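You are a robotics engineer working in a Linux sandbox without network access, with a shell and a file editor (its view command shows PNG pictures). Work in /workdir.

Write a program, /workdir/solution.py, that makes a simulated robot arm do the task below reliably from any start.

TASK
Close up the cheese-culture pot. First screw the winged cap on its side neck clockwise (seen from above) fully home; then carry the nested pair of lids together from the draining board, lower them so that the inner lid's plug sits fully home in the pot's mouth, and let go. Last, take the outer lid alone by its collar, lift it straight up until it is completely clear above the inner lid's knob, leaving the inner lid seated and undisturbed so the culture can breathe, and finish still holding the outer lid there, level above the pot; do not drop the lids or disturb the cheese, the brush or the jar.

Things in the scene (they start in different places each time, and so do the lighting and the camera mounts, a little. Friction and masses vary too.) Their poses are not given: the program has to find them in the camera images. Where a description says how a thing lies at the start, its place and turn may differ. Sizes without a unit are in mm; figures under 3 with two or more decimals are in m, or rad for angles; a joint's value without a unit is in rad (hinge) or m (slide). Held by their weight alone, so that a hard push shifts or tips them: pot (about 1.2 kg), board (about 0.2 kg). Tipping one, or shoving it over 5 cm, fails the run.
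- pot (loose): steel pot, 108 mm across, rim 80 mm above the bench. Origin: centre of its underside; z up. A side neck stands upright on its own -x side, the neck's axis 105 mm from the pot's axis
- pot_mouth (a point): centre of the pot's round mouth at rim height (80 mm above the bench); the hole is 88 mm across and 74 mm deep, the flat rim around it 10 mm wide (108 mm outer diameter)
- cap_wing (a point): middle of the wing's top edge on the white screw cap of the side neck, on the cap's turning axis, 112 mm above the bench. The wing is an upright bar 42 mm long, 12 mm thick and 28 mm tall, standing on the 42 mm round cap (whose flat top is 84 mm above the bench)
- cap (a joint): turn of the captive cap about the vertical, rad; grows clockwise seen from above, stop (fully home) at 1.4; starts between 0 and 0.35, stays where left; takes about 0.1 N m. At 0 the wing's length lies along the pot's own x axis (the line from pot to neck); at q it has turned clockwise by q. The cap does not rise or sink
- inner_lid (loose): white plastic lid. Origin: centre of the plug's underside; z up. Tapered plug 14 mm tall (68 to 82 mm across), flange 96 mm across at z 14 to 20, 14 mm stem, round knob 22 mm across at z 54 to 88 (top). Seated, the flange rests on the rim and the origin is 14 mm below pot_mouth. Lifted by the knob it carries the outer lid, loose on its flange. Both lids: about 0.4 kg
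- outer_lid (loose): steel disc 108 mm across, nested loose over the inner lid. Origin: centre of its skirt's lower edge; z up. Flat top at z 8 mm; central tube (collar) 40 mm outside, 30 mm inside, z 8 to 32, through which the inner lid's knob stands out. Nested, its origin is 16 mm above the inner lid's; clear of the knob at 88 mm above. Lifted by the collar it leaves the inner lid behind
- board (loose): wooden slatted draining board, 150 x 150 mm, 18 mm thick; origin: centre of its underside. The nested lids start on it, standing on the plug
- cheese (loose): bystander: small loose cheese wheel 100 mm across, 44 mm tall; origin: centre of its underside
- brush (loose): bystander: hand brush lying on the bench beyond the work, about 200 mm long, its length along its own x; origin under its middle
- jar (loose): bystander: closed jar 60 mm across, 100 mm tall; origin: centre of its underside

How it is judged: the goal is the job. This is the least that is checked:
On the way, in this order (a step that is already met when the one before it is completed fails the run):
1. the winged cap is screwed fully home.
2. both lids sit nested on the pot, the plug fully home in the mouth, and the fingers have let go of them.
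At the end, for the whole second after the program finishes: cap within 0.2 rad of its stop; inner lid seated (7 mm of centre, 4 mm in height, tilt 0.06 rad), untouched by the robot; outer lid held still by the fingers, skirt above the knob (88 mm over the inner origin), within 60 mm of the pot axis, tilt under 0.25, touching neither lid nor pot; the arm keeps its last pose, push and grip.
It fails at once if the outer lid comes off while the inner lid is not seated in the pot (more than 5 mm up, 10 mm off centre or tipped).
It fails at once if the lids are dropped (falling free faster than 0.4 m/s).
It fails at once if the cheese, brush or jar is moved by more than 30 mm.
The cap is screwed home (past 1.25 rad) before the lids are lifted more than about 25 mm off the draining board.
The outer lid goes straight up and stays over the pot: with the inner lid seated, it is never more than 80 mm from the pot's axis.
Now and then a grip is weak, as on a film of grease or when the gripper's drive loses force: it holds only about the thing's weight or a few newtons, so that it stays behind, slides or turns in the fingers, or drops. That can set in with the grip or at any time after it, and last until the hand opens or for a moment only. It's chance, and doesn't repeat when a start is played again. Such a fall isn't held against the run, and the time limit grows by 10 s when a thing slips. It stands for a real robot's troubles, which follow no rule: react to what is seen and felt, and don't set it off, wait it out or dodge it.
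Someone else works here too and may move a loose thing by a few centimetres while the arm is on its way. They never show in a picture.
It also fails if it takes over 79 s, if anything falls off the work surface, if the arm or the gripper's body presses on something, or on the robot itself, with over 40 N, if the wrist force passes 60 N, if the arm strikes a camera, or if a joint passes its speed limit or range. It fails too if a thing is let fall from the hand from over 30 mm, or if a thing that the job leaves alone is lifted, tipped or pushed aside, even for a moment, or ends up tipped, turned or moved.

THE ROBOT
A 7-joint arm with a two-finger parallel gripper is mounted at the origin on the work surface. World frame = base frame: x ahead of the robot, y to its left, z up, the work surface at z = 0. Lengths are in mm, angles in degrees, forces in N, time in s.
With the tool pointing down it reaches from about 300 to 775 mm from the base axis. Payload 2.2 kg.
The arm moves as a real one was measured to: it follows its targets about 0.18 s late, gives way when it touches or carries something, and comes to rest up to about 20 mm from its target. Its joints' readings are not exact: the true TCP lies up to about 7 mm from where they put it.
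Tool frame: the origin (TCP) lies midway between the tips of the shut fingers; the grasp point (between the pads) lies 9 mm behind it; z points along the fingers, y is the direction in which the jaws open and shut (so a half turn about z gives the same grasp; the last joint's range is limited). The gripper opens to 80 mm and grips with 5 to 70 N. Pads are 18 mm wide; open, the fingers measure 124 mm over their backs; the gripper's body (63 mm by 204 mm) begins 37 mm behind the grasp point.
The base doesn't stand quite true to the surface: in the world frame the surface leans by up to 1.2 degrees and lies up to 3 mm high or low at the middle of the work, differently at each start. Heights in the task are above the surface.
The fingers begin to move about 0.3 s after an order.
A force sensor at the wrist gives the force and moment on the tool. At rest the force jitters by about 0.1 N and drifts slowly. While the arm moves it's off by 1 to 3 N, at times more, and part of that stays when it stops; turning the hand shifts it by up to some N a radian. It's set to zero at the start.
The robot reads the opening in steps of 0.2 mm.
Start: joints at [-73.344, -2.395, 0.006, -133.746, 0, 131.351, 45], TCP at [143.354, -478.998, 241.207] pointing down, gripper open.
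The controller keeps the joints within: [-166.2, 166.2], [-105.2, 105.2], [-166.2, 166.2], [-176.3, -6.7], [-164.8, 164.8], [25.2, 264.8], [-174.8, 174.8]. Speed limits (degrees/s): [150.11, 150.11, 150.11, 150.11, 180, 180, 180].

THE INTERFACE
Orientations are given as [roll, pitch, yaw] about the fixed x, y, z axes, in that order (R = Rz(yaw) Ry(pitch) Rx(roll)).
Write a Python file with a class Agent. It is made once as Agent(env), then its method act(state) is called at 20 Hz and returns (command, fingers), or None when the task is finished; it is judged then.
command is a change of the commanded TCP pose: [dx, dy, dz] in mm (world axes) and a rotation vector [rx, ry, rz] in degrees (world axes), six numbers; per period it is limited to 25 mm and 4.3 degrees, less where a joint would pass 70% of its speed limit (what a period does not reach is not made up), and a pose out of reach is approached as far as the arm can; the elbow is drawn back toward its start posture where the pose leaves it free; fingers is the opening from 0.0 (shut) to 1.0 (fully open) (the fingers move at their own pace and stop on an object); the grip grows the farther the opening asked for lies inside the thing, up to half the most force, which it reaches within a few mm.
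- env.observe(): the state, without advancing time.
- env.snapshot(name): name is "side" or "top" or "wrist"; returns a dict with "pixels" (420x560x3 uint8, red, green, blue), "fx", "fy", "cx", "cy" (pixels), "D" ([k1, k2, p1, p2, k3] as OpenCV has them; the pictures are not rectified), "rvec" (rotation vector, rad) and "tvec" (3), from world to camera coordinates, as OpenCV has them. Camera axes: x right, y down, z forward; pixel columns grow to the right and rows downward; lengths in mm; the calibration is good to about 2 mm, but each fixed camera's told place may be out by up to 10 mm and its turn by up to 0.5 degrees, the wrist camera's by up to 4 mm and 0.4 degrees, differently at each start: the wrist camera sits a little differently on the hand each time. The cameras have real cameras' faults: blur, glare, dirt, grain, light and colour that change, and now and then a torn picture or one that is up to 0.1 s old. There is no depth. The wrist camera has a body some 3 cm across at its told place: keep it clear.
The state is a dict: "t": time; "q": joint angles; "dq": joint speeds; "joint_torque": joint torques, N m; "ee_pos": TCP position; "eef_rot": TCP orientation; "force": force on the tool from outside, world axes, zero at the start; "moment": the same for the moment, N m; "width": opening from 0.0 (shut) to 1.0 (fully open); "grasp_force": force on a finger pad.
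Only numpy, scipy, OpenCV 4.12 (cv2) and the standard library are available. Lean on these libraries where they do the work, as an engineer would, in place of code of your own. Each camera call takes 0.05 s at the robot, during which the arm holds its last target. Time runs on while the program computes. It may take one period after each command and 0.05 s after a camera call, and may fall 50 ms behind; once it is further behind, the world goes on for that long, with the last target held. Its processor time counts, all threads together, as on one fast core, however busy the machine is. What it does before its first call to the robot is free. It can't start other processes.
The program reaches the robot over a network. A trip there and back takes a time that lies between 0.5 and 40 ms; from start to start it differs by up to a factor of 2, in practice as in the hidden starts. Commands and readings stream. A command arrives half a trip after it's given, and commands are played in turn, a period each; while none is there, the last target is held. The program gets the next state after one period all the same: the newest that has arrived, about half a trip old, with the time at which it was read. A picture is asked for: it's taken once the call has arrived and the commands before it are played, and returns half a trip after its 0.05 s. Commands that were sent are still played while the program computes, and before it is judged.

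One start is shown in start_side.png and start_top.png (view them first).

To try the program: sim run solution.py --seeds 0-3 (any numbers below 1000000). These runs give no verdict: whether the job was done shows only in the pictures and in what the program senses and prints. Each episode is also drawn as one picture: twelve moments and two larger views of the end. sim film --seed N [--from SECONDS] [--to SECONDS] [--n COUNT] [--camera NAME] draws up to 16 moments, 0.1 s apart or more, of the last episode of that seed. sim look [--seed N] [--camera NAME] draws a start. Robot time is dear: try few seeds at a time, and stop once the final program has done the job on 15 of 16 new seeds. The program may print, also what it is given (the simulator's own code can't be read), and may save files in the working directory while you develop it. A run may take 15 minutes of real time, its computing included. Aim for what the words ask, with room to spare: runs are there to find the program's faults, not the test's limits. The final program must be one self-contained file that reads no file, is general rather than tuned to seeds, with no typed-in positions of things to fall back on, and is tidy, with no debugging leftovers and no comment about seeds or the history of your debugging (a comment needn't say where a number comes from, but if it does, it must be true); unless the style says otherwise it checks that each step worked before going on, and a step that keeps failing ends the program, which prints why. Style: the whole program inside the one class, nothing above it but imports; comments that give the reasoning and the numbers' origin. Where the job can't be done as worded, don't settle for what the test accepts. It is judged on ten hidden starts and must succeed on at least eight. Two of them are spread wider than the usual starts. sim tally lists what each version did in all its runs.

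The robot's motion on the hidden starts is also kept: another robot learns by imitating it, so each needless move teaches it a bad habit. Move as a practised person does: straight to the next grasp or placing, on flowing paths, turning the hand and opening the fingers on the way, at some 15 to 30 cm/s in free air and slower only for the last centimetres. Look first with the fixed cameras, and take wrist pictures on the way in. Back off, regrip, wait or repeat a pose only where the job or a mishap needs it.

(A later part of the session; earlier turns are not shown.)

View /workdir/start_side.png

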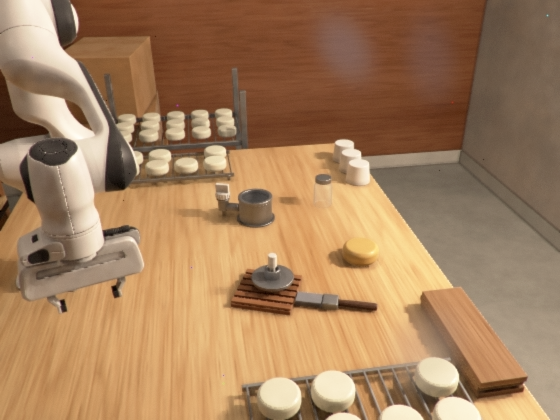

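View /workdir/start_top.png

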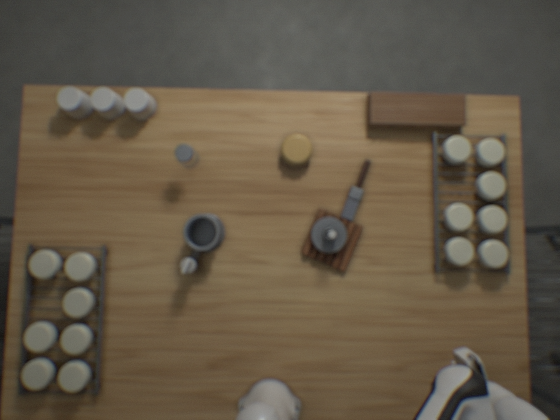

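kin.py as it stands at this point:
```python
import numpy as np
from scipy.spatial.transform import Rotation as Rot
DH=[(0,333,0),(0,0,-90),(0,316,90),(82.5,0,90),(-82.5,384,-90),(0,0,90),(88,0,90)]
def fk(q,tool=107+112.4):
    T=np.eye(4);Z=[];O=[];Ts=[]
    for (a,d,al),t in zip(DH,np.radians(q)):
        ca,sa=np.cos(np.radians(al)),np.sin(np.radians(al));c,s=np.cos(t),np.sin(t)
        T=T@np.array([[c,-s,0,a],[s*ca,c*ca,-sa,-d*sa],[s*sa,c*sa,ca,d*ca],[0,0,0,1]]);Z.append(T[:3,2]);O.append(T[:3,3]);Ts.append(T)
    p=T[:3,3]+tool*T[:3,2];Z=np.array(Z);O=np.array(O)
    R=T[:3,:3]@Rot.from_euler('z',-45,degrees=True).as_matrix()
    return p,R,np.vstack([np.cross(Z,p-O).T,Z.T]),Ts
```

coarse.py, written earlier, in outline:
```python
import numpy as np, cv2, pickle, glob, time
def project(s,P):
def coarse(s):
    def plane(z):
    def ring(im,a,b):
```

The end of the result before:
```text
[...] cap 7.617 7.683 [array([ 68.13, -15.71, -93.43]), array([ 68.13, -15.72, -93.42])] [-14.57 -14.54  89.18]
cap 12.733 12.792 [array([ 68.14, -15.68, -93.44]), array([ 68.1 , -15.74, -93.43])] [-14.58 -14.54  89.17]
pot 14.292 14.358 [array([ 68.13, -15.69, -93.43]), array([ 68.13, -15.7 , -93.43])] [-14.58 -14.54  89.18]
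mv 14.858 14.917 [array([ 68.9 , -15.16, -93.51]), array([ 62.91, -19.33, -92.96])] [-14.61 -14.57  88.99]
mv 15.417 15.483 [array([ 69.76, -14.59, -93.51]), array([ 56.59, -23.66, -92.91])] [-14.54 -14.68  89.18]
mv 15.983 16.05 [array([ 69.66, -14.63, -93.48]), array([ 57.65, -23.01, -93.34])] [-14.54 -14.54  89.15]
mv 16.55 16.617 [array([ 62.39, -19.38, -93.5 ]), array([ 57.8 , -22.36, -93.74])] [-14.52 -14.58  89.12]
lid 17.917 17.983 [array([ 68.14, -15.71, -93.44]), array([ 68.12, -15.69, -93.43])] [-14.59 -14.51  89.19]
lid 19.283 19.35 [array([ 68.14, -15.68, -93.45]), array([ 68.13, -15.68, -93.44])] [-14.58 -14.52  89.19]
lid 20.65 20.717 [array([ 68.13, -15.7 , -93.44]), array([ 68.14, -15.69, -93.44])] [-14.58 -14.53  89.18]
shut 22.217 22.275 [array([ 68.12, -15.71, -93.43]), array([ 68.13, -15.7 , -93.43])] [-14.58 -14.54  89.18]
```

```bash
cd /workdir; which gcc cc; cat > arm.py <<'E'
import numpy as np,pickle
from kin import *
m=[4.97,.647,3.229,3.588,1.226,1.667,.7355+.9]
com=np.array([[.0039,.002,-.0476],[-.003,-.0287,.0035],[.0275,.039,-.0665],[-.053,.104,.027],[-.012,.041,-.038],[.06,-.014,-.01],[.005,0,.11]])
I=[.02,.02,.03,.025,.025,.004,.008]
q0=np.array([-73.344,-2.395,0.006,-133.746,0,131.351,45])
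Kq=np.diag([40,30,50,25,35,25,10.]);Dq=np.diag([4,6,5,5,3,2,1.]);Kx=np.diag([400,400,400,15,15,15.]);Dx=np.diag([37,37,37,2,2,2.])
def mats(q):
    p,R,J,Ts=fk(q);Z=np.array([T[:3,2] for T in Ts]);O=np.array([T[:3,3] for T in Ts])/1e3
    M=np.zeros((7,7))
    for i in range(7):
        c=O[i]+Ts[i][:3,:3]@com[i];Jv=np.cross(Z,c-O).T;Jv[:,i+1:]=0;Jw=Z.T.copy();Jw[:,i+1:]=0
        M+=m[i]*Jv.T@Jv+I[i]*Jw.T@Jw
    Jf=fk(q,107)[2];Jf[:3]/=1e3;J[:3]/=1e3
    return M,Jf,J
def ik(qd,pc,Rc,k=.017):
    for n in range(2):
        p,R,J,_=fk(qd);e=np.r_[pc-p,(Rc*Rot.from_matrix(R).inv()).as_rotvec()]
        Ji=np.linalg.pinv(J); qd=qd+np.degrees(Ji@e)+(n==0)*k*(np.eye(7)-Ji@J)@(q0-qd)
    return qd
def step(q,v,qd,M,K,D,F,bias,dt):
    # batch (B,7); implicit step with Coulomb friction by projected Gauss-Seidel
    A=M+dt*D; b=np.einsum('bij,bj->bi',M,v)+dt*(np.einsum('bij,bj->bi',K,qd-q)+bias)
    v=v.copy()
    for it in range(4):
        for j in range(7):
            r=b[:,j]-(A[:,j]*v).sum(1)+A[:,j,j]*v[:,j]
            v[:,j]=np.sign(r)*np.maximum(abs(r)-dt*F[:,j],0)/A[:,j,j]
    return q+dt*v,v
def gains(P,Jf):
    K=P[:,14,None,None]*Kq+P[:,15,None,None]*(Jf.T@Kx@Jf);D=P[:,16,None,None]*Dq+P[:,17,None,None]*(Jf.T@Dx@Jf)
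    return K,D
def prep(f):
    log=pickle.load(open(f,'rb'))[0];qd=q0.copy();QD=[];Ms=[]
    off=fk(q0)[0]-log[0][0]['ee_pos']
    for st,pc,y in log:
        qd=ik(qd,pc+off,Rot.from_euler('xyz',[180,0,y],degrees=True));QD.append(qd);Ms.append(mats(st['q']))
    return np.array([l[0]['t'] for l in log]),np.radians([l[0]['q'] for l in log]),np.radians(QD),Ms
def simulate(P,data):
    t,Q,QD,Ms=data;B=len(P);q=np.tile(Q[0],(B,1));v=0*q;out=[]
    from scipy.interpolate import interp1d
    f=interp1d(t,QD,axis=0,bounds_error=False,fill_value=(QD[0],QD[-1]))
    for i in range(len(t)-1):
        M,Jf,J=Ms[i];K,D=gains(P,Jf);M=M+P[:,18,None,None]*np.eye(7);n=max(2,int(round((t[i+1]-t[i])/.0167)));dt=(t[i+1]-t[i])/n
        for s in range(n): q,v=step(q,v,f(t[i]+dt*(s+.5)-P[:,19]),M,K,D,P[:,:7],P[:,7:14],dt)
        e=(q-Q[i+1])@J.T;out.append(e*[1e3,1e3,1e3,200,200,100])
    return np.array(out).transpose(1,0,2)
if __name__=='__main__':
    np.set_printoptions(precision=3,suppress=True,linewidth=200)
    D=[prep(f'd/p1_{k}.pkl') for k in(0,1)]
    p=np.array([.73,1,.7,1.2,.85,.55,.5]+[0]*7+[1,1,1,1,.1,.08])
    for it in range(10):
        h=np.r_[[.03]*18,.01,.005];P=np.vstack([p,p+np.diag(h)])
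        r=np.concatenate([simulate(P,d) for d in D],1);print(np.sqrt((r[0]**2).mean(0)),p)
        r=r.reshape(len(P),-1);Jm=(r[1:]-r[0]).T
        p=p-h*np.linalg.solve(Jm.T@Jm+5*np.eye(20),Jm.T@r[0])*.8
    np.save('armp.npy',p)
E
OMP_NUM_THREADS=1 python3 arm.py
```

```text
[ 7.789  9.427 30.267  6.538 11.815  1.833] [0.73 1.   0.7  1.2  0.85 0.55 0.5  0.   0.   0.   0.   0.   0.   0.   1.   1.   1.   1.   0.1  0.08]
[ 7.524  7.429 27.977  5.698 10.932  1.199] [ 0.537  1.966  0.431  0.574  0.776  0.517  0.466  0.133 -0.921 -0.288  1.007  0.158  0.793  0.018  1.032  0.942  1.318  1.279  0.035  0.098]
[ 9.223  7.617 26.904  5.26  11.013  1.872] [ 0.342  2.071  0.196  0.962  0.795  0.952  0.455  0.276 -0.975 -0.533  1.048  0.336  1.059 -0.028  1.336  0.323  1.621  0.946  0.023  0.067]
[ 8.13   6.877 25.672  5.122 10.57   1.389] [ 0.085  2.328 -0.078 -0.188  0.924  1.322  0.498  0.606 -0.856 -0.963  0.468  0.566  1.065 -0.074  1.93   0.262  2.541  0.637 -0.006  0.088]
[nan nan nan nan nan nan] [-0.113  2.081 -0.296 -0.041  0.962  1.835  0.528  0.948 -0.547 -1.354 -0.251  0.776  1.101 -0.102  2.349 -0.024  3.253  0.097 -0.099  0.09 ]
[nan nan nan nan nan nan] [nan nan nan nan nan nan nan nan nan nan nan nan nan nan nan nan nan nan nan nan]
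[nan nan nan nan nan nan] [nan nan nan nan nan nan nan nan nan nan nan nan nan nan nan nan nan nan nan nan]
[nan nan nan nan nan nan] [nan nan nan nan nan nan nan nan nan nan nan nan nan nan nan nan nan nan nan nan]
[nan nan nan nan nan nan] [nan nan nan nan nan nan nan nan nan nan nan nan nan nan nan nan nan nan nan nan]
[nan nan nan nan nan nan] [nan nan nan nan nan nan nan nan nan nan nan nan nan nan nan nan nan nan nan nan]
which: no gcc in (/usr/local/sbin:/usr/local/bin:/usr/sbin:/usr/bin:/sbin:/bin)
which: no cc in (/usr/local/sbin:/usr/local/bin:/usr/sbin:/usr/bin:/sbin:/bin)
/workdir/arm.py:46: RuntimeWarning: overflow encountered in multiply
  e=(q-Q[i+1])@J.T;out.append(e*[1e3,1e3,1e3,200,200,100])
/workdir/arm.py:28: RuntimeWarning: overflow encountered in divide
  v[:,j]=np.sign(r)*np.maximum(abs(r)-dt*F[:,j],0)/A[:,j,j]
numpy/_core/_methods.py:51: RuntimeWarning: invalid value encountered in reduce
  return umr_sum(a, axis, dtype, out, keepdims, initial, where)
/workdir/arm.py:54: RuntimeWarning: overflow encountered in square
  r=np.concatenate([simulate(P,d) for d in D],1);print(np.sqrt((r[0]**2).mean(0)),p)
/workdir/arm.py:56: RuntimeWarning: overflow encountered in matmul
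  p=p-h*np.linalg.solve(Jm.T@Jm+5*np.eye(20),Jm.T@r[0])*.8
```

```bash
cd /workdir; python3 - <<'E'
s=open('arm.py').read()
s=s.replace("qd=ik(qd,pc+off,Rot.from_euler('xyz',[180,0,y],degrees=True))","qd=ik(ik(st['q'],pc+off,Rot.from_euler('xyz',[180,0,y],degrees=True),.1),pc+off,Rot.from_euler('xyz',[180,0,y],degrees=True),0)")
s=s.replace("e=(q-Q[i+1])@J.T;","e=(q-Q[i+1])@J.T;q=q-(q-Q[i+1])@(np.eye(7)-np.linalg.pinv(J)@J);")
open('arm.py','w').write(s)
E
OMP_NUM_THREADS=1 python3 arm.py 2>&1 | head -12
```

```text
[4.288 6.316 4.992 2.956 1.241 2.062] [0.73 1.   0.7  1.2  0.85 0.55 0.5  0.   0.   0.   0.   0.   0.   0.   1.   1.   1.   1.   0.1  0.08]
[1.995 2.645 2.984 1.996 0.949 1.179] [ 0.905  0.859  0.856  1.075  0.562  0.57   0.426  0.188  0.604 -0.151 -0.551 -0.001 -0.064  0.009  0.945  1.124  1.073  1.11   0.109  0.131]
[1.461 1.927 1.85  1.564 0.836 1.096] [ 0.985  0.796  0.94   0.948  0.419  0.548  0.367  0.303  0.955 -0.23  -0.856  0.032 -0.096  0.003  0.869  1.041  1.052  1.131  0.112  0.135]
[1.325 1.73  1.349 1.394 0.781 0.961] [ 0.988  0.756  0.974  0.852  0.372  0.518  0.344  0.367  1.134 -0.251 -0.997  0.047 -0.107  0.021  0.814  0.984  1.042  1.171  0.109  0.128]
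[1.223 1.618 1.206 1.29  0.732 0.797] [ 0.97   0.74   1.026  0.796  0.402  0.485  0.366  0.432  1.218 -0.294 -1.064  0.041 -0.123 -0.006  0.763  0.961  1.007  1.217  0.106  0.121]
[1.176 1.587 1.18  1.286 0.701 0.783] [ 0.947  0.734  1.047  0.77   0.428  0.473  0.378  0.481  1.267 -0.314 -1.104  0.028 -0.134 -0.009  0.753  0.96   0.995  1.249  0.104  0.119]
[1.164 1.573 1.177 1.282 0.685 0.778] [ 0.91   0.736  1.042  0.756  0.451  0.464  0.371  0.497  1.298 -0.31  -1.129  0.013 -0.144 -0.016  0.739  0.968  0.979  1.274  0.102  0.118]
[1.158 1.562 1.177 1.279 0.673 0.777] [ 0.879  0.74   1.038  0.749  0.471  0.46   0.365  0.513  1.32  -0.305 -1.148 -0.004 -0.152 -0.019  0.732  0.977  0.966  1.295  0.1    0.118]
[1.154 1.553 1.177 1.278 0.664 0.776] [ 0.853  0.746  1.045  0.748  0.489  0.457  0.361  0.533  1.337 -0.299 -1.164 -0.018 -0.159 -0.021  0.728  0.987  0.956  1.312  0.099  0.118]
[1.148 1.549 1.175 1.276 0.655 0.769] [ 0.839  0.756  1.066  0.752  0.509  0.458  0.357  0.559  1.353 -0.296 -1.177 -0.028 -0.163 -0.026  0.731  0.997  0.95   1.324  0.099  0.119]
```

```bash
cd /workdir; cat > f1.py <<'E'
import pickle,cv2,numpy as np,glob
from coarse import project
from scipy.spatial.transform import Rotation as Rot
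ims=[]
for f in sorted(glob.glob('d/start*.pkl')):
    d=pickle.load(open(f,'rb'));s=d['wrist'];R=Rot.from_euler('xyz',d['st']['eef_rot'],degrees=True)
    im=s['pixels'][...,::-1].copy()
    for x in(-9,9):
      for y in(-40,40):
        for z in(0,-18):
            cv2.circle(im,tuple(project(s,R.apply([x,y,z])+d['st']['ee_pos']).round().astype(int).tolist()),2,(0,255,0),-1)
    ims.append(np.hstack([im[260:,60:220],im[260:,450:]]))
cv2.imwrite('a.png',cv2.resize(np.vstack([np.hstack(ims[i:i+4]) for i in range(0,16,4)]),None,fx=1.8,fy=1.8,interpolation=cv2.INTER_CUBIC))
E
python3 f1.py
```

View /workdir/a.png

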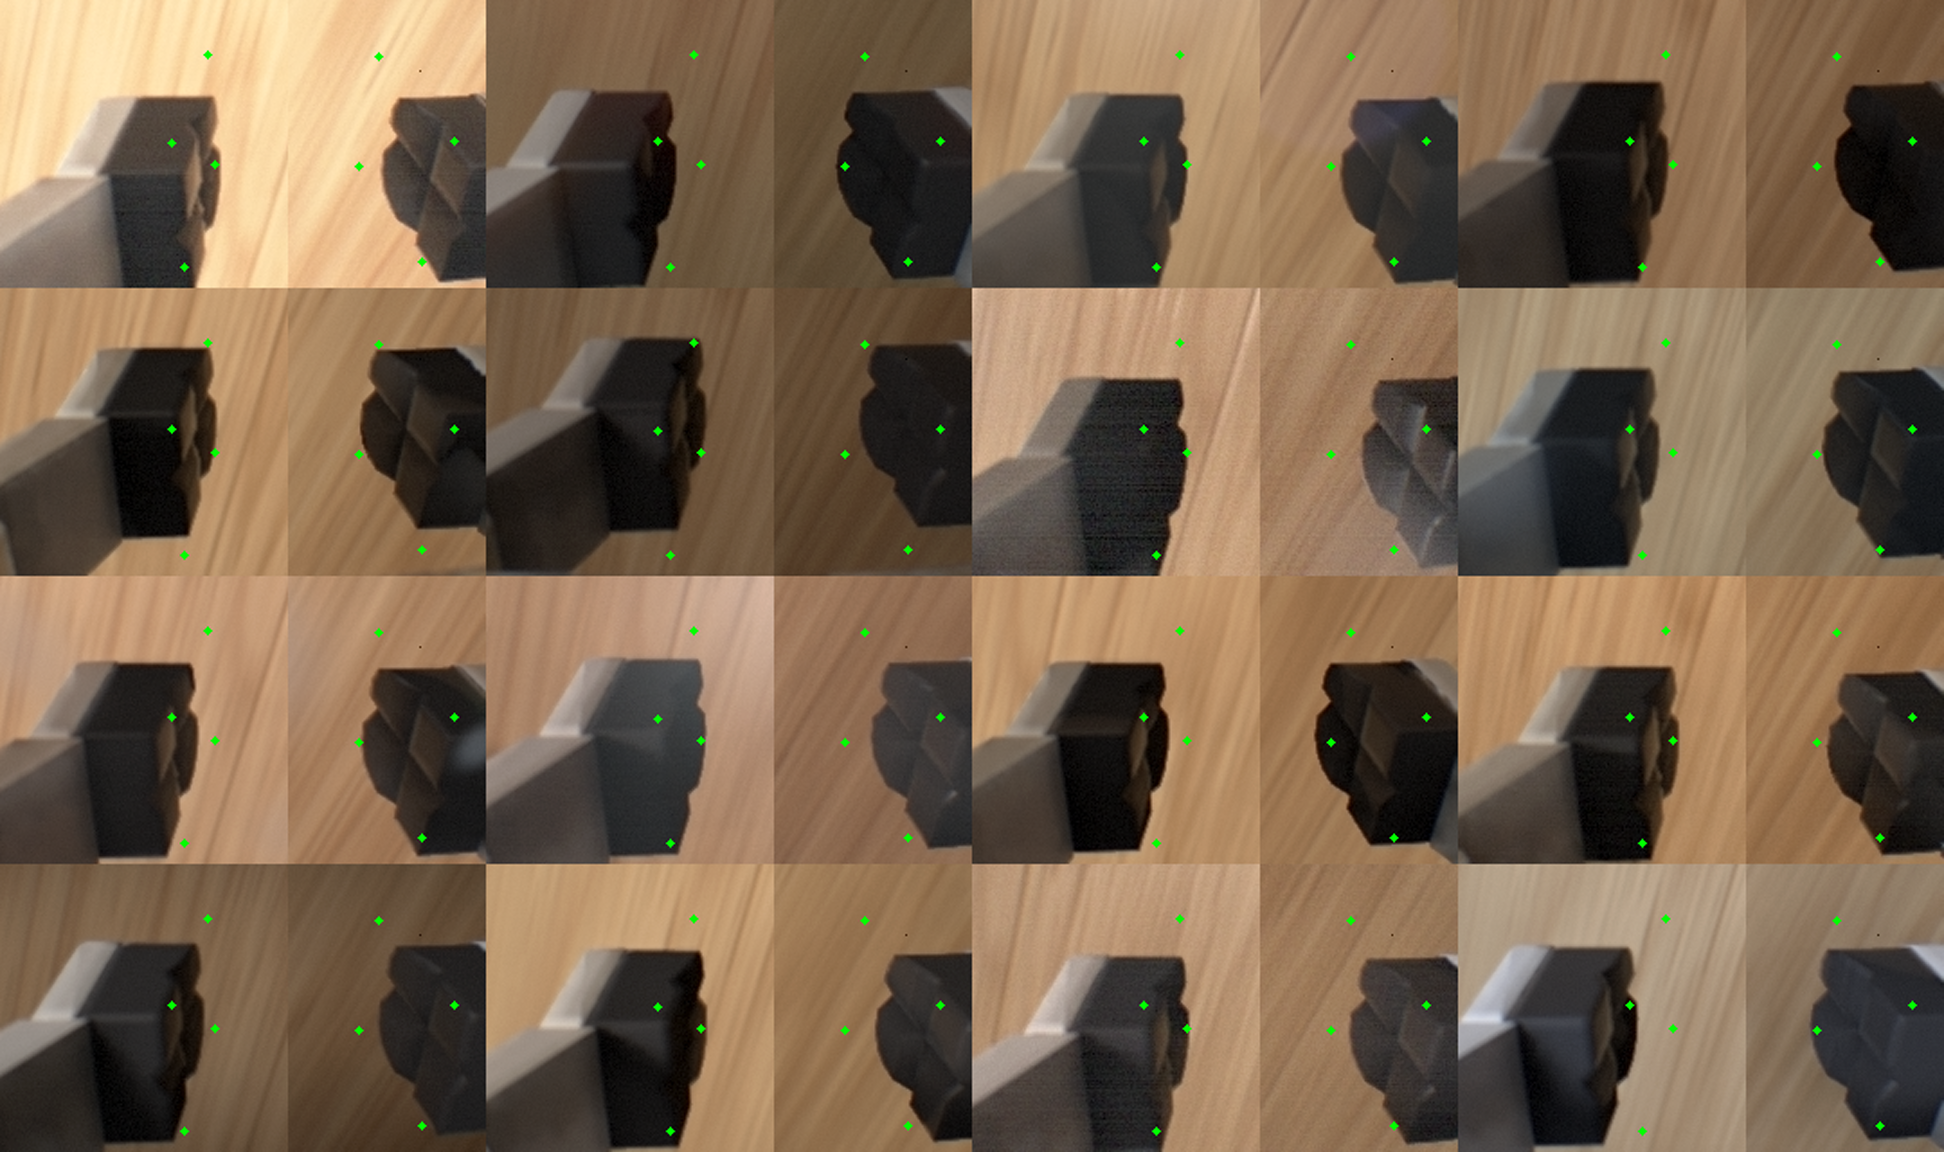

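```bash
cd /workdir; cat > vis.py <<'E'
import cv2
import numpy as np
from scipy.spatial.transform import Rotation


class Agent:
    def view(self, shot, shift=np.zeros(3)):
        """A picture with its camera. `shift` corrects the camera's told place, in its own axes."""
        rot = Rotation.from_rotvec(shot["rvec"]).as_matrix()
        log = np.log(cv2.GaussianBlur(shot["pixels"].astype(np.float32), (0, 0), 0.9) + 20)
        # Two channels that do not depend on exposure: brightness, and blue over red,
        # which tells steel and white plastic from wood even where the picture is burnt out.
        image = cv2.transform(log, np.float32([[1 / 3, 1 / 3, 1 / 3], [-1.5, 0, 1.5]]))
        return dict(shot, rot=rot, eye=-rot.T @ (shot["tvec"] - shift), image=image,
                    free=np.pad(np.ones(np.array(log.shape[:2]) - 8, np.uint8), 4))

    @staticmethod
    def project(view, points):
        cam = (points - view["eye"]) @ view["rot"].T
        depth = np.maximum(cam[..., 2], 1)
        x, y = cam[..., 0] / depth, cam[..., 1] / depth
        r2 = np.minimum(x * x + y * y, 0.8)
        lens = 1 + r2 * (view["D"][0] + r2 * view["D"][1])
        return np.stack([x * lens * view["fx"] + view["cx"], y * lens * view["fy"] + view["cy"]], -1)

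    @staticmethod
    def sample(image, pixels, mode=cv2.INTER_LINEAR):
        return cv2.remap(image, pixels.astype(np.float32), None, mode)

    @staticmethod
    def circle(centre, radius, count):
        turn = np.arange(count) * 2 * np.pi / count
        out = np.c_[np.cos(turn), np.sin(turn), np.zeros(count)]
        return np.stack([centre + radius * out, np.cross([0, 0, 1], out)], 1)

    @staticmethod
    def line(start, end, count):
        along = np.subtract(end, start)
        points = start + np.outer((np.arange(count) + 0.5) / count, along)
        return np.stack([points, np.tile(along / np.linalg.norm(along), (count, 1))], 1)

    @staticmethod
    def sight_lines(edges, eye, heights):
        """Where the lines from edge points to the camera cross the given heights."""
        points = edges[:, None, 0]
        share = (heights - points[..., 2]) / (eye[2] - points[..., 2])
        return points + np.where(share > 0, share, np.nan)[..., None] * (eye - points)

    def pot_edges(self, pose, eye):
        base, yaw, wing = pose[:3], pose[3], pose[3] - pose[4]
        axis = base + 105 * np.array([np.cos(yaw), np.sin(yaw), 0])
        frame = Rotation.from_euler("z", wing).as_matrix()
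        corners = base + np.array([[21, 6, 112], [-21, 6, 112], [-21, -6, 112], [21, -6, 112]]) @ frame.T
        parts = [self.circle(axis + [0, 0, 80], 54, 72), self.circle(axis + [0, 0, 80], 44, 60),
                 self.circle(base + [0, 0, 84], 21, 32)]
        for k, count in enumerate((12, 5, 12, 5)):
            parts.append(self.line(corners[k], corners[(k + 1) % 4], count))
            parts.append(self.line(corners[k], corners[k] - [0, 0, 28], 4))
        edges = np.concatenate(parts)
        local = (self.sight_lines(edges, eye, base[2] + np.linspace(85, 111.5, 12)) - base) @ frame
        return edges, ~((abs(local[..., 0]) < 20.9) & (abs(local[..., 1]) < 5.9)).any(1)

    def lid_edges(self, pose, eye):
        outer, inner = pose[:3], pose[:3] + [pose[3], pose[4], 0]
        disc = self.circle(outer + [0, 0, 24], 54, 72)
        facing = ((eye - disc[:, 0]) * (disc[:, 0] - outer))[:, :2].sum(1) > 0
        disc[facing, 0, 2] -= 8
        towards = (eye - inner) * [1, 1, 0]
        reach = max(np.linalg.norm(towards), 12)
        parts = [disc, self.circle(outer + [0, 0, 48], 20, 24), self.circle(outer + [0, 0, 48], 15, 20),
                 self.circle(inner + [0, 0, 88], 11, 24)]
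        for sign in (1, -1):
            foot = inner + Rotation.from_euler("z", sign * np.arccos(11 / reach)).apply(towards) * 11 / reach
            parts.append(self.line(foot + [0, 0, 56], foot + [0, 0, 86], 6))
        edges = np.concatenate(parts)
        local = self.sight_lines(edges, eye, inner[2] + np.linspace(50, 87.5, 12)) - inner
        return edges, ~(np.hypot(local[..., 0], local[..., 1]) < 10.8).any(1)

    def outline(self, view, model, pose):
        """A model's edge points in the picture, the edges' normals, and which of them can be seen."""
        edges, seen = model(pose, view["eye"])
        pixels = self.project(view, edges[:, 0])
        along = self.project(view, edges[:, 0] + 0.1 * edges[:, 1]) - pixels
        normals = along[:, ::-1] * [1, -1] / (np.linalg.norm(along, axis=1, keepdims=True) + 1e-9)
        return edges[:, 0], pixels, normals, seen

    def search(self, view, model, guesses, reach):
        """Slide each guess over a level grid; the best lies on most edges of the right direction."""
        small = cv2.pyrDown(view["image"])
        gx, gy = (cv2.Sobel(small, -1, *d) / 8 for d in ((1, 0), (0, 1)))
        both = lambda a: cv2.GaussianBlur(a[..., 0] + a[..., 1], (0, 0), 1.3)
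        xx, yy, xy = both(gx * gx), both(gy * gy), both(gx * gy)
        field = cv2.merge([xx - yy, 2 * xy]) * (view["free"][::2, ::2] / (xx + yy + 0.04 ** 2))[..., None]
        steps = np.arange(-reach, reach + 1, 2.5)
        grid = np.array(np.meshgrid(steps, steps, 0)).reshape(3, -1).T
        best = []
        for guess in guesses:
            points, _, normals, seen = (a[::2] for a in self.outline(view, model, guess))
            nx, ny = normals[seen].T
            found = self.sample(field, self.project(view, points[seen] + grid[:, None]) / 2)
            score = found[..., 0] @ (nx * nx - ny * ny) + found[..., 1] @ (2 * nx * ny)
            best.append((score.max(), guess + np.pad(grid[score.argmax()], (0, len(guess) - 3))))
        return max(best, key=lambda b: b[0])[1]

    def refine(self, view, model, pose, prior, spread, windows=(9, 6, 4, 3, 3)):
        pose = np.array(pose, float)
        nudge = np.diag(spread) * 1e-2
        pixels = self.outline(view, model, pose)[1]
        slopes = np.stack([self.project(view, model(pose + d, view["eye"])[0][:, 0]) - pixels for d in nudge], -1) * 100
        for window in windows:
            _, pixels, normals, seen = self.outline(view, model, pose)
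            seen = seen & (self.sample(view["free"], pixels[None], cv2.INTER_NEAREST)[0] > 0)
            offsets = np.arange(-window - 1, window + 1.1, 0.5)
            rays = pixels[:, None] + offsets[:, None] * normals[:, None]
            profile = sum(self.sample(view["image"], rays + s * normals[:, None, ::-1] * [1, -1]) for s in (-1.5, 0, 1.5)) / 3
            step = np.linalg.norm(profile[:, 4:] - profile[:, :-4], axis=2)
            peak = step[:, 1:-1] * ((step[:, 1:-1] >= step[:, 2:]) & (step[:, 1:-1] > step[:, :-2]))
            pick = (np.minimum(peak, 0.25) * np.exp(-(offsets[3:-3] / window) ** 2)).argmax(1)
            rows = np.arange(len(pick))
            left, top, right = (step[rows, pick + k] for k in range(3))
            miss = offsets[3:-3][pick] + np.clip(0.25 * (left - right) / np.minimum(left - 2 * top + right, -1e-6), -.25, .25)
            sharp = np.clip(peak[rows, pick] / 0.1, 0, 1) ** 2 * seen
            jac = np.einsum("nk,nkp->np", normals, slopes)
            move = np.zeros(len(pose))
            for _ in range(4):
                weight = sharp / (1 + ((miss - jac @ move) / (window / 3)) ** 2) / 2 ** 2
                normal = jac.T @ (jac * weight[:, None]) + np.eye(len(pose))
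                move = np.linalg.solve(normal, jac.T @ (weight * miss) + (prior - pose) / spread)
            pose += move * spread
        hits = (sharp > 0.15) & (abs(miss - jac @ move) < 1.5)
        self.dbg = pixels, seen, hits
        return pose, hits.sum(), seen.sum(), np.sqrt(np.diag(np.linalg.inv(normal))) * spread
E
cat > tv.py <<'E'
import pickle,time,sys
from vis import *
np.set_printoptions(precision=2,suppress=True,linewidth=200)
A=Agent();ims=[]
for k in(0,1):
    log,pics,(pot,yaw,lid,_)=pickle.load(open(f'd/p1_{k}.pkl','rb'))
    cap=pot-105*np.array([np.cos(yaw),np.sin(yaw)])
    for i,(tag,p,a,b) in enumerate(pics[-16:-1]):
        t=time.time();v=A.view(p)
        if i<10:
            g=np.r_[cap,0,yaw,.17];m=A.pot_edges;gs=[g+[0,0,0,d,0] for d in(-.06,0,.06)];sp=np.array([30,30,5,.1,.2])
        else:
            g=np.r_[lid,18,0,0];m=A.lid_edges;gs=[g];sp=np.array([30,30,5,2,2.])
        s=A.search(v,m,gs,55);t1=time.time();r=A.refine(v,m,s,g,sp);print(k,i,tag,r,round(t1-t,3),round(time.time()-t1,3))
        im=p['pixels'][...,::-1].copy()
        for px,se,h in zip(*A.dbg):
            if se: cv2.circle(im,tuple((px*8).round().astype(int).tolist()),10,(0,200,0) if h else (0,0,255),-1,cv2.LINE_AA,3)
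        if i in(1,4,5,6,7,14):ims.append(im)
cv2.imwrite('a.png',np.vstack([np.hstack(ims[i:i+3]) for i in range(0,12,3)]))
import glob
s=pickle.load(open('d/start10.pkl','rb'))['wrist']
g=cv2.GaussianBlur(s['pixels'][...,0],(0,0),1);mk=(g<110).astype(np.uint8);mk[:280]=0
for c in cv2.findContours(mk,0,1)[0]: print(cv2.approxPolyDP(c,1,True)[:,0].tolist())
E
OMP_NUM_THREADS=1 python3 tv.py
```

View /workdir/a.png

```text
0 0 mv (array([ 469.91, -123.55,    1.97,   -0.65,    0.24]), np.int64(54), np.int64(67), array([0.56, 1.15, 1.58, 0.  , 0.03])) 0.063 0.01
0 1 mv (array([ 471.23, -123.87,    4.28,   -0.66,    0.23]), np.int64(71), np.int64(119), array([0.24, 0.43, 1.32, 0.  , 0.02])) 0.045 0.01
0 2 mv (array([ 471.25, -124.32,    4.98,   -0.68,    0.22]), np.int64(74), np.int64(107), array([0.24, 0.23, 1.24, 0.  , 0.02])) 0.045 0.009
0 3 cap (array([ 471.18, -124.54,    4.89,   -0.68,    0.22]), np.int64(69), np.int64(106), array([0.28, 0.23, 1.4 , 0.01, 0.02])) 0.046 0.008
0 4 cap (array([ 470.94, -123.69,    5.2 ,   -0.68,    0.23]), np.int64(65), np.int64(106), array([0.26, 0.19, 0.88, 0.  , 0.02])) 0.048 0.01
0 5 cap (array([ 470.78, -122.8 ,    5.39,   -0.68,    0.25]), np.int64(60), np.int64(105), array([0.22, 0.16, 0.54, 0.  , 0.01])) 0.058 0.01
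0 6 cap (array([ 472.92, -120.93,    5.2 ,   -0.67,    0.18]), np.int64(73), np.int64(127), array([0.19, 0.26, 0.63, 0.  , 0.02])) 0.06 0.01
0 7 pot (array([ 473.13, -122.44,    4.38,   -0.68,    0.2 ]), np.int64(134), np.int64(195), array([0.17, 0.23, 0.45, 0.  , 0.02])) 0.046 0.01
0 8 mv (array([ 475.08, -116.3 ,    4.59,   -0.67,    0.2 ]), np.int64(83), np.int64(186), array([0.2 , 0.26, 0.56, 0.  , 0.02])) 0.051 0.01
0 9 mv (array([ 473.57, -112.51,    0.  ,   -0.7 ,    0.17]), np.int64(0), np.int64(0), array([30. , 30. ,  5. ,  0.1,  0.2])) 0.045 0.011
0 10 mv (array([603.15, 344.86,  19.39,  -0.26,   0.01]), np.int64(49), np.int64(96), array([0.39, 1.12, 1.28, 0.89, 1.97])) 0.016 0.009
0 11 mv (array([600.68, 337.74,  27.39,  -0.57,  -0.77]), np.int64(100), np.int64(140), array([0.26, 0.44, 0.91, 0.44, 0.57])) 0.021 0.009
0 12 lid (array([600.7 , 336.71,  29.79,  -1.01,  -0.61]), np.int64(114), np.int64(140), array([0.22, 0.31, 0.75, 0.36, 0.47])) 0.015 0.008
0 13 lid (array([600.19, 337.06,  30.09,  -1.04,  -0.58]), np.int64(93), np.int64(140), array([0.21, 0.29, 0.59, 0.51, 0.74])) 0.018 0.009
0 14 lid (array([598.26, 338.43,  26.58,  -0.09,   1.08]), np.int64(64), np.int64(133), array([0.26, 0.31, 0.84, 0.45, 0.6 ])) 0.017 0.009
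1 0 mv (array([455.92, -19.44,  -0.32,   0.65,   0.07]), np.int64(8), np.int64(18), array([1.05, 3.01, 4.8 , 0.09, 0.12])) 0.052 0.01
1 1 mv (array([457.76,   5.55,   3.68,   0.6 ,   0.29]), np.int64(41), np.int64(47), array([0.45, 0.33, 2.74, 0.09, 0.09])) 0.043 0.01
1 2 mv (array([457.12,   3.95,   4.12,   0.63,   0.27]), np.int64(64), np.int64(104), array([0.23, 0.32, 1.29, 0.01, 0.02])) 0.052 0.01
1 3 cap (array([457.04,   3.47,   3.2 ,   0.63,   0.29]), np.int64(74), np.int64(113), array([0.22, 0.34, 1.28, 0.  , 0.02])) 0.049 0.01
1 4 cap (array([456.37,   4.63,   3.6 ,   0.62,   0.28]), np.int64(75), np.int64(115), array([0.19, 0.27, 0.83, 0.  , 0.02])) 0.045 0.01
1 5 cap (array([456.21,   5.57,   4.69,   0.62,   0.27]), np.int64(67), np.int64(110), array([0.19, 0.26, 0.59, 0.  , 0.01])) 0.052 0.01
1 6 cap (array([458.73,   7.54,   3.76,   0.63,   0.28]), np.int64(80), np.int64(131), array([0.22, 0.2 , 0.6 , 0.  , 0.02])) 0.06 0.011
1 7 pot (array([459.12,   6.47,   3.19,   0.63,   0.31]), np.int64(132), np.int64(181), array([0.23, 0.23, 0.4 , 0.  , 0.02])) 0.066 0.01
1 8 mv (array([459.35,   6.65,   4.11,   0.63,   0.34]), np.int64(146), np.int64(201), array([0.22, 0.16, 0.36, 0.  , 0.01])) 0.061 0.01
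1 9 mv (array([461.66,  -2.35,   3.09,   0.63,   0.24]), np.int64(77), np.int64(188), array([0.55, 0.47, 0.7 , 0.01, 0.04])) 0.056 0.009
1 10 mv (array([ 664.24, -235.36,   19.89,    0.  ,    0.  ]), np.int64(33), np.int64(38), array([0.62, 0.45, 2.24, 2.  , 2.  ])) 0.016 0.008
1 11 mv (array([ 664.61, -233.98,   23.27,    1.08,    0.46]), np.int64(99), np.int64(131), array([0.24, 0.22, 0.81, 0.41, 0.33])) 0.018 0.007
1 12 lid (array([ 664.4 , -233.97,   22.72,    0.22,    0.66]), np.int64(111), np.int64(141), array([0.21, 0.19, 0.66, 0.44, 0.32])) 0.017 0.008
1 13 lid (array([ 664.21, -233.38,   22.76,    1.15,    0.88]), np.int64(105), np.int64(139), array([0.18, 0.16, 0.47, 0.37, 0.26])) 0.016 0.008
1 14 lid (array([ 664.03, -232.91,   22.73,    1.03,    1.01]), np.int64(98), np.int64(139), array([0.16, 0.14, 0.34, 0.33, 0.23])) 0.016 0.008
[[165, 310], [161, 308], [122, 309], [102, 342], [100, 347], [102, 350], [99, 353], [70, 370], [64, 375], [57, 378], [51, 383], [43, 386], [27, 398], [20, 401], [7, 417], [7, 419], [14, 419], [16, 415], [17, 419], [24, 419], [25, 416], [18, 413], [24, 407], [37, 408], [40, 412], [43, 412], [46, 415], [44, 419], [113, 419], [116, 413], [151, 412], [159, 390], [158, 381], [164, 375], [168, 357], [168, 338], [164, 332], [166, 324]]
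[[490, 308], [485, 316], [485, 323], [488, 327], [488, 330], [481, 338], [480, 346], [482, 361], [487, 372], [490, 376], [499, 382], [498, 389], [511, 409], [544, 408], [556, 419], [559, 419], [559, 334], [548, 323], [546, 319], [533, 307]]
```

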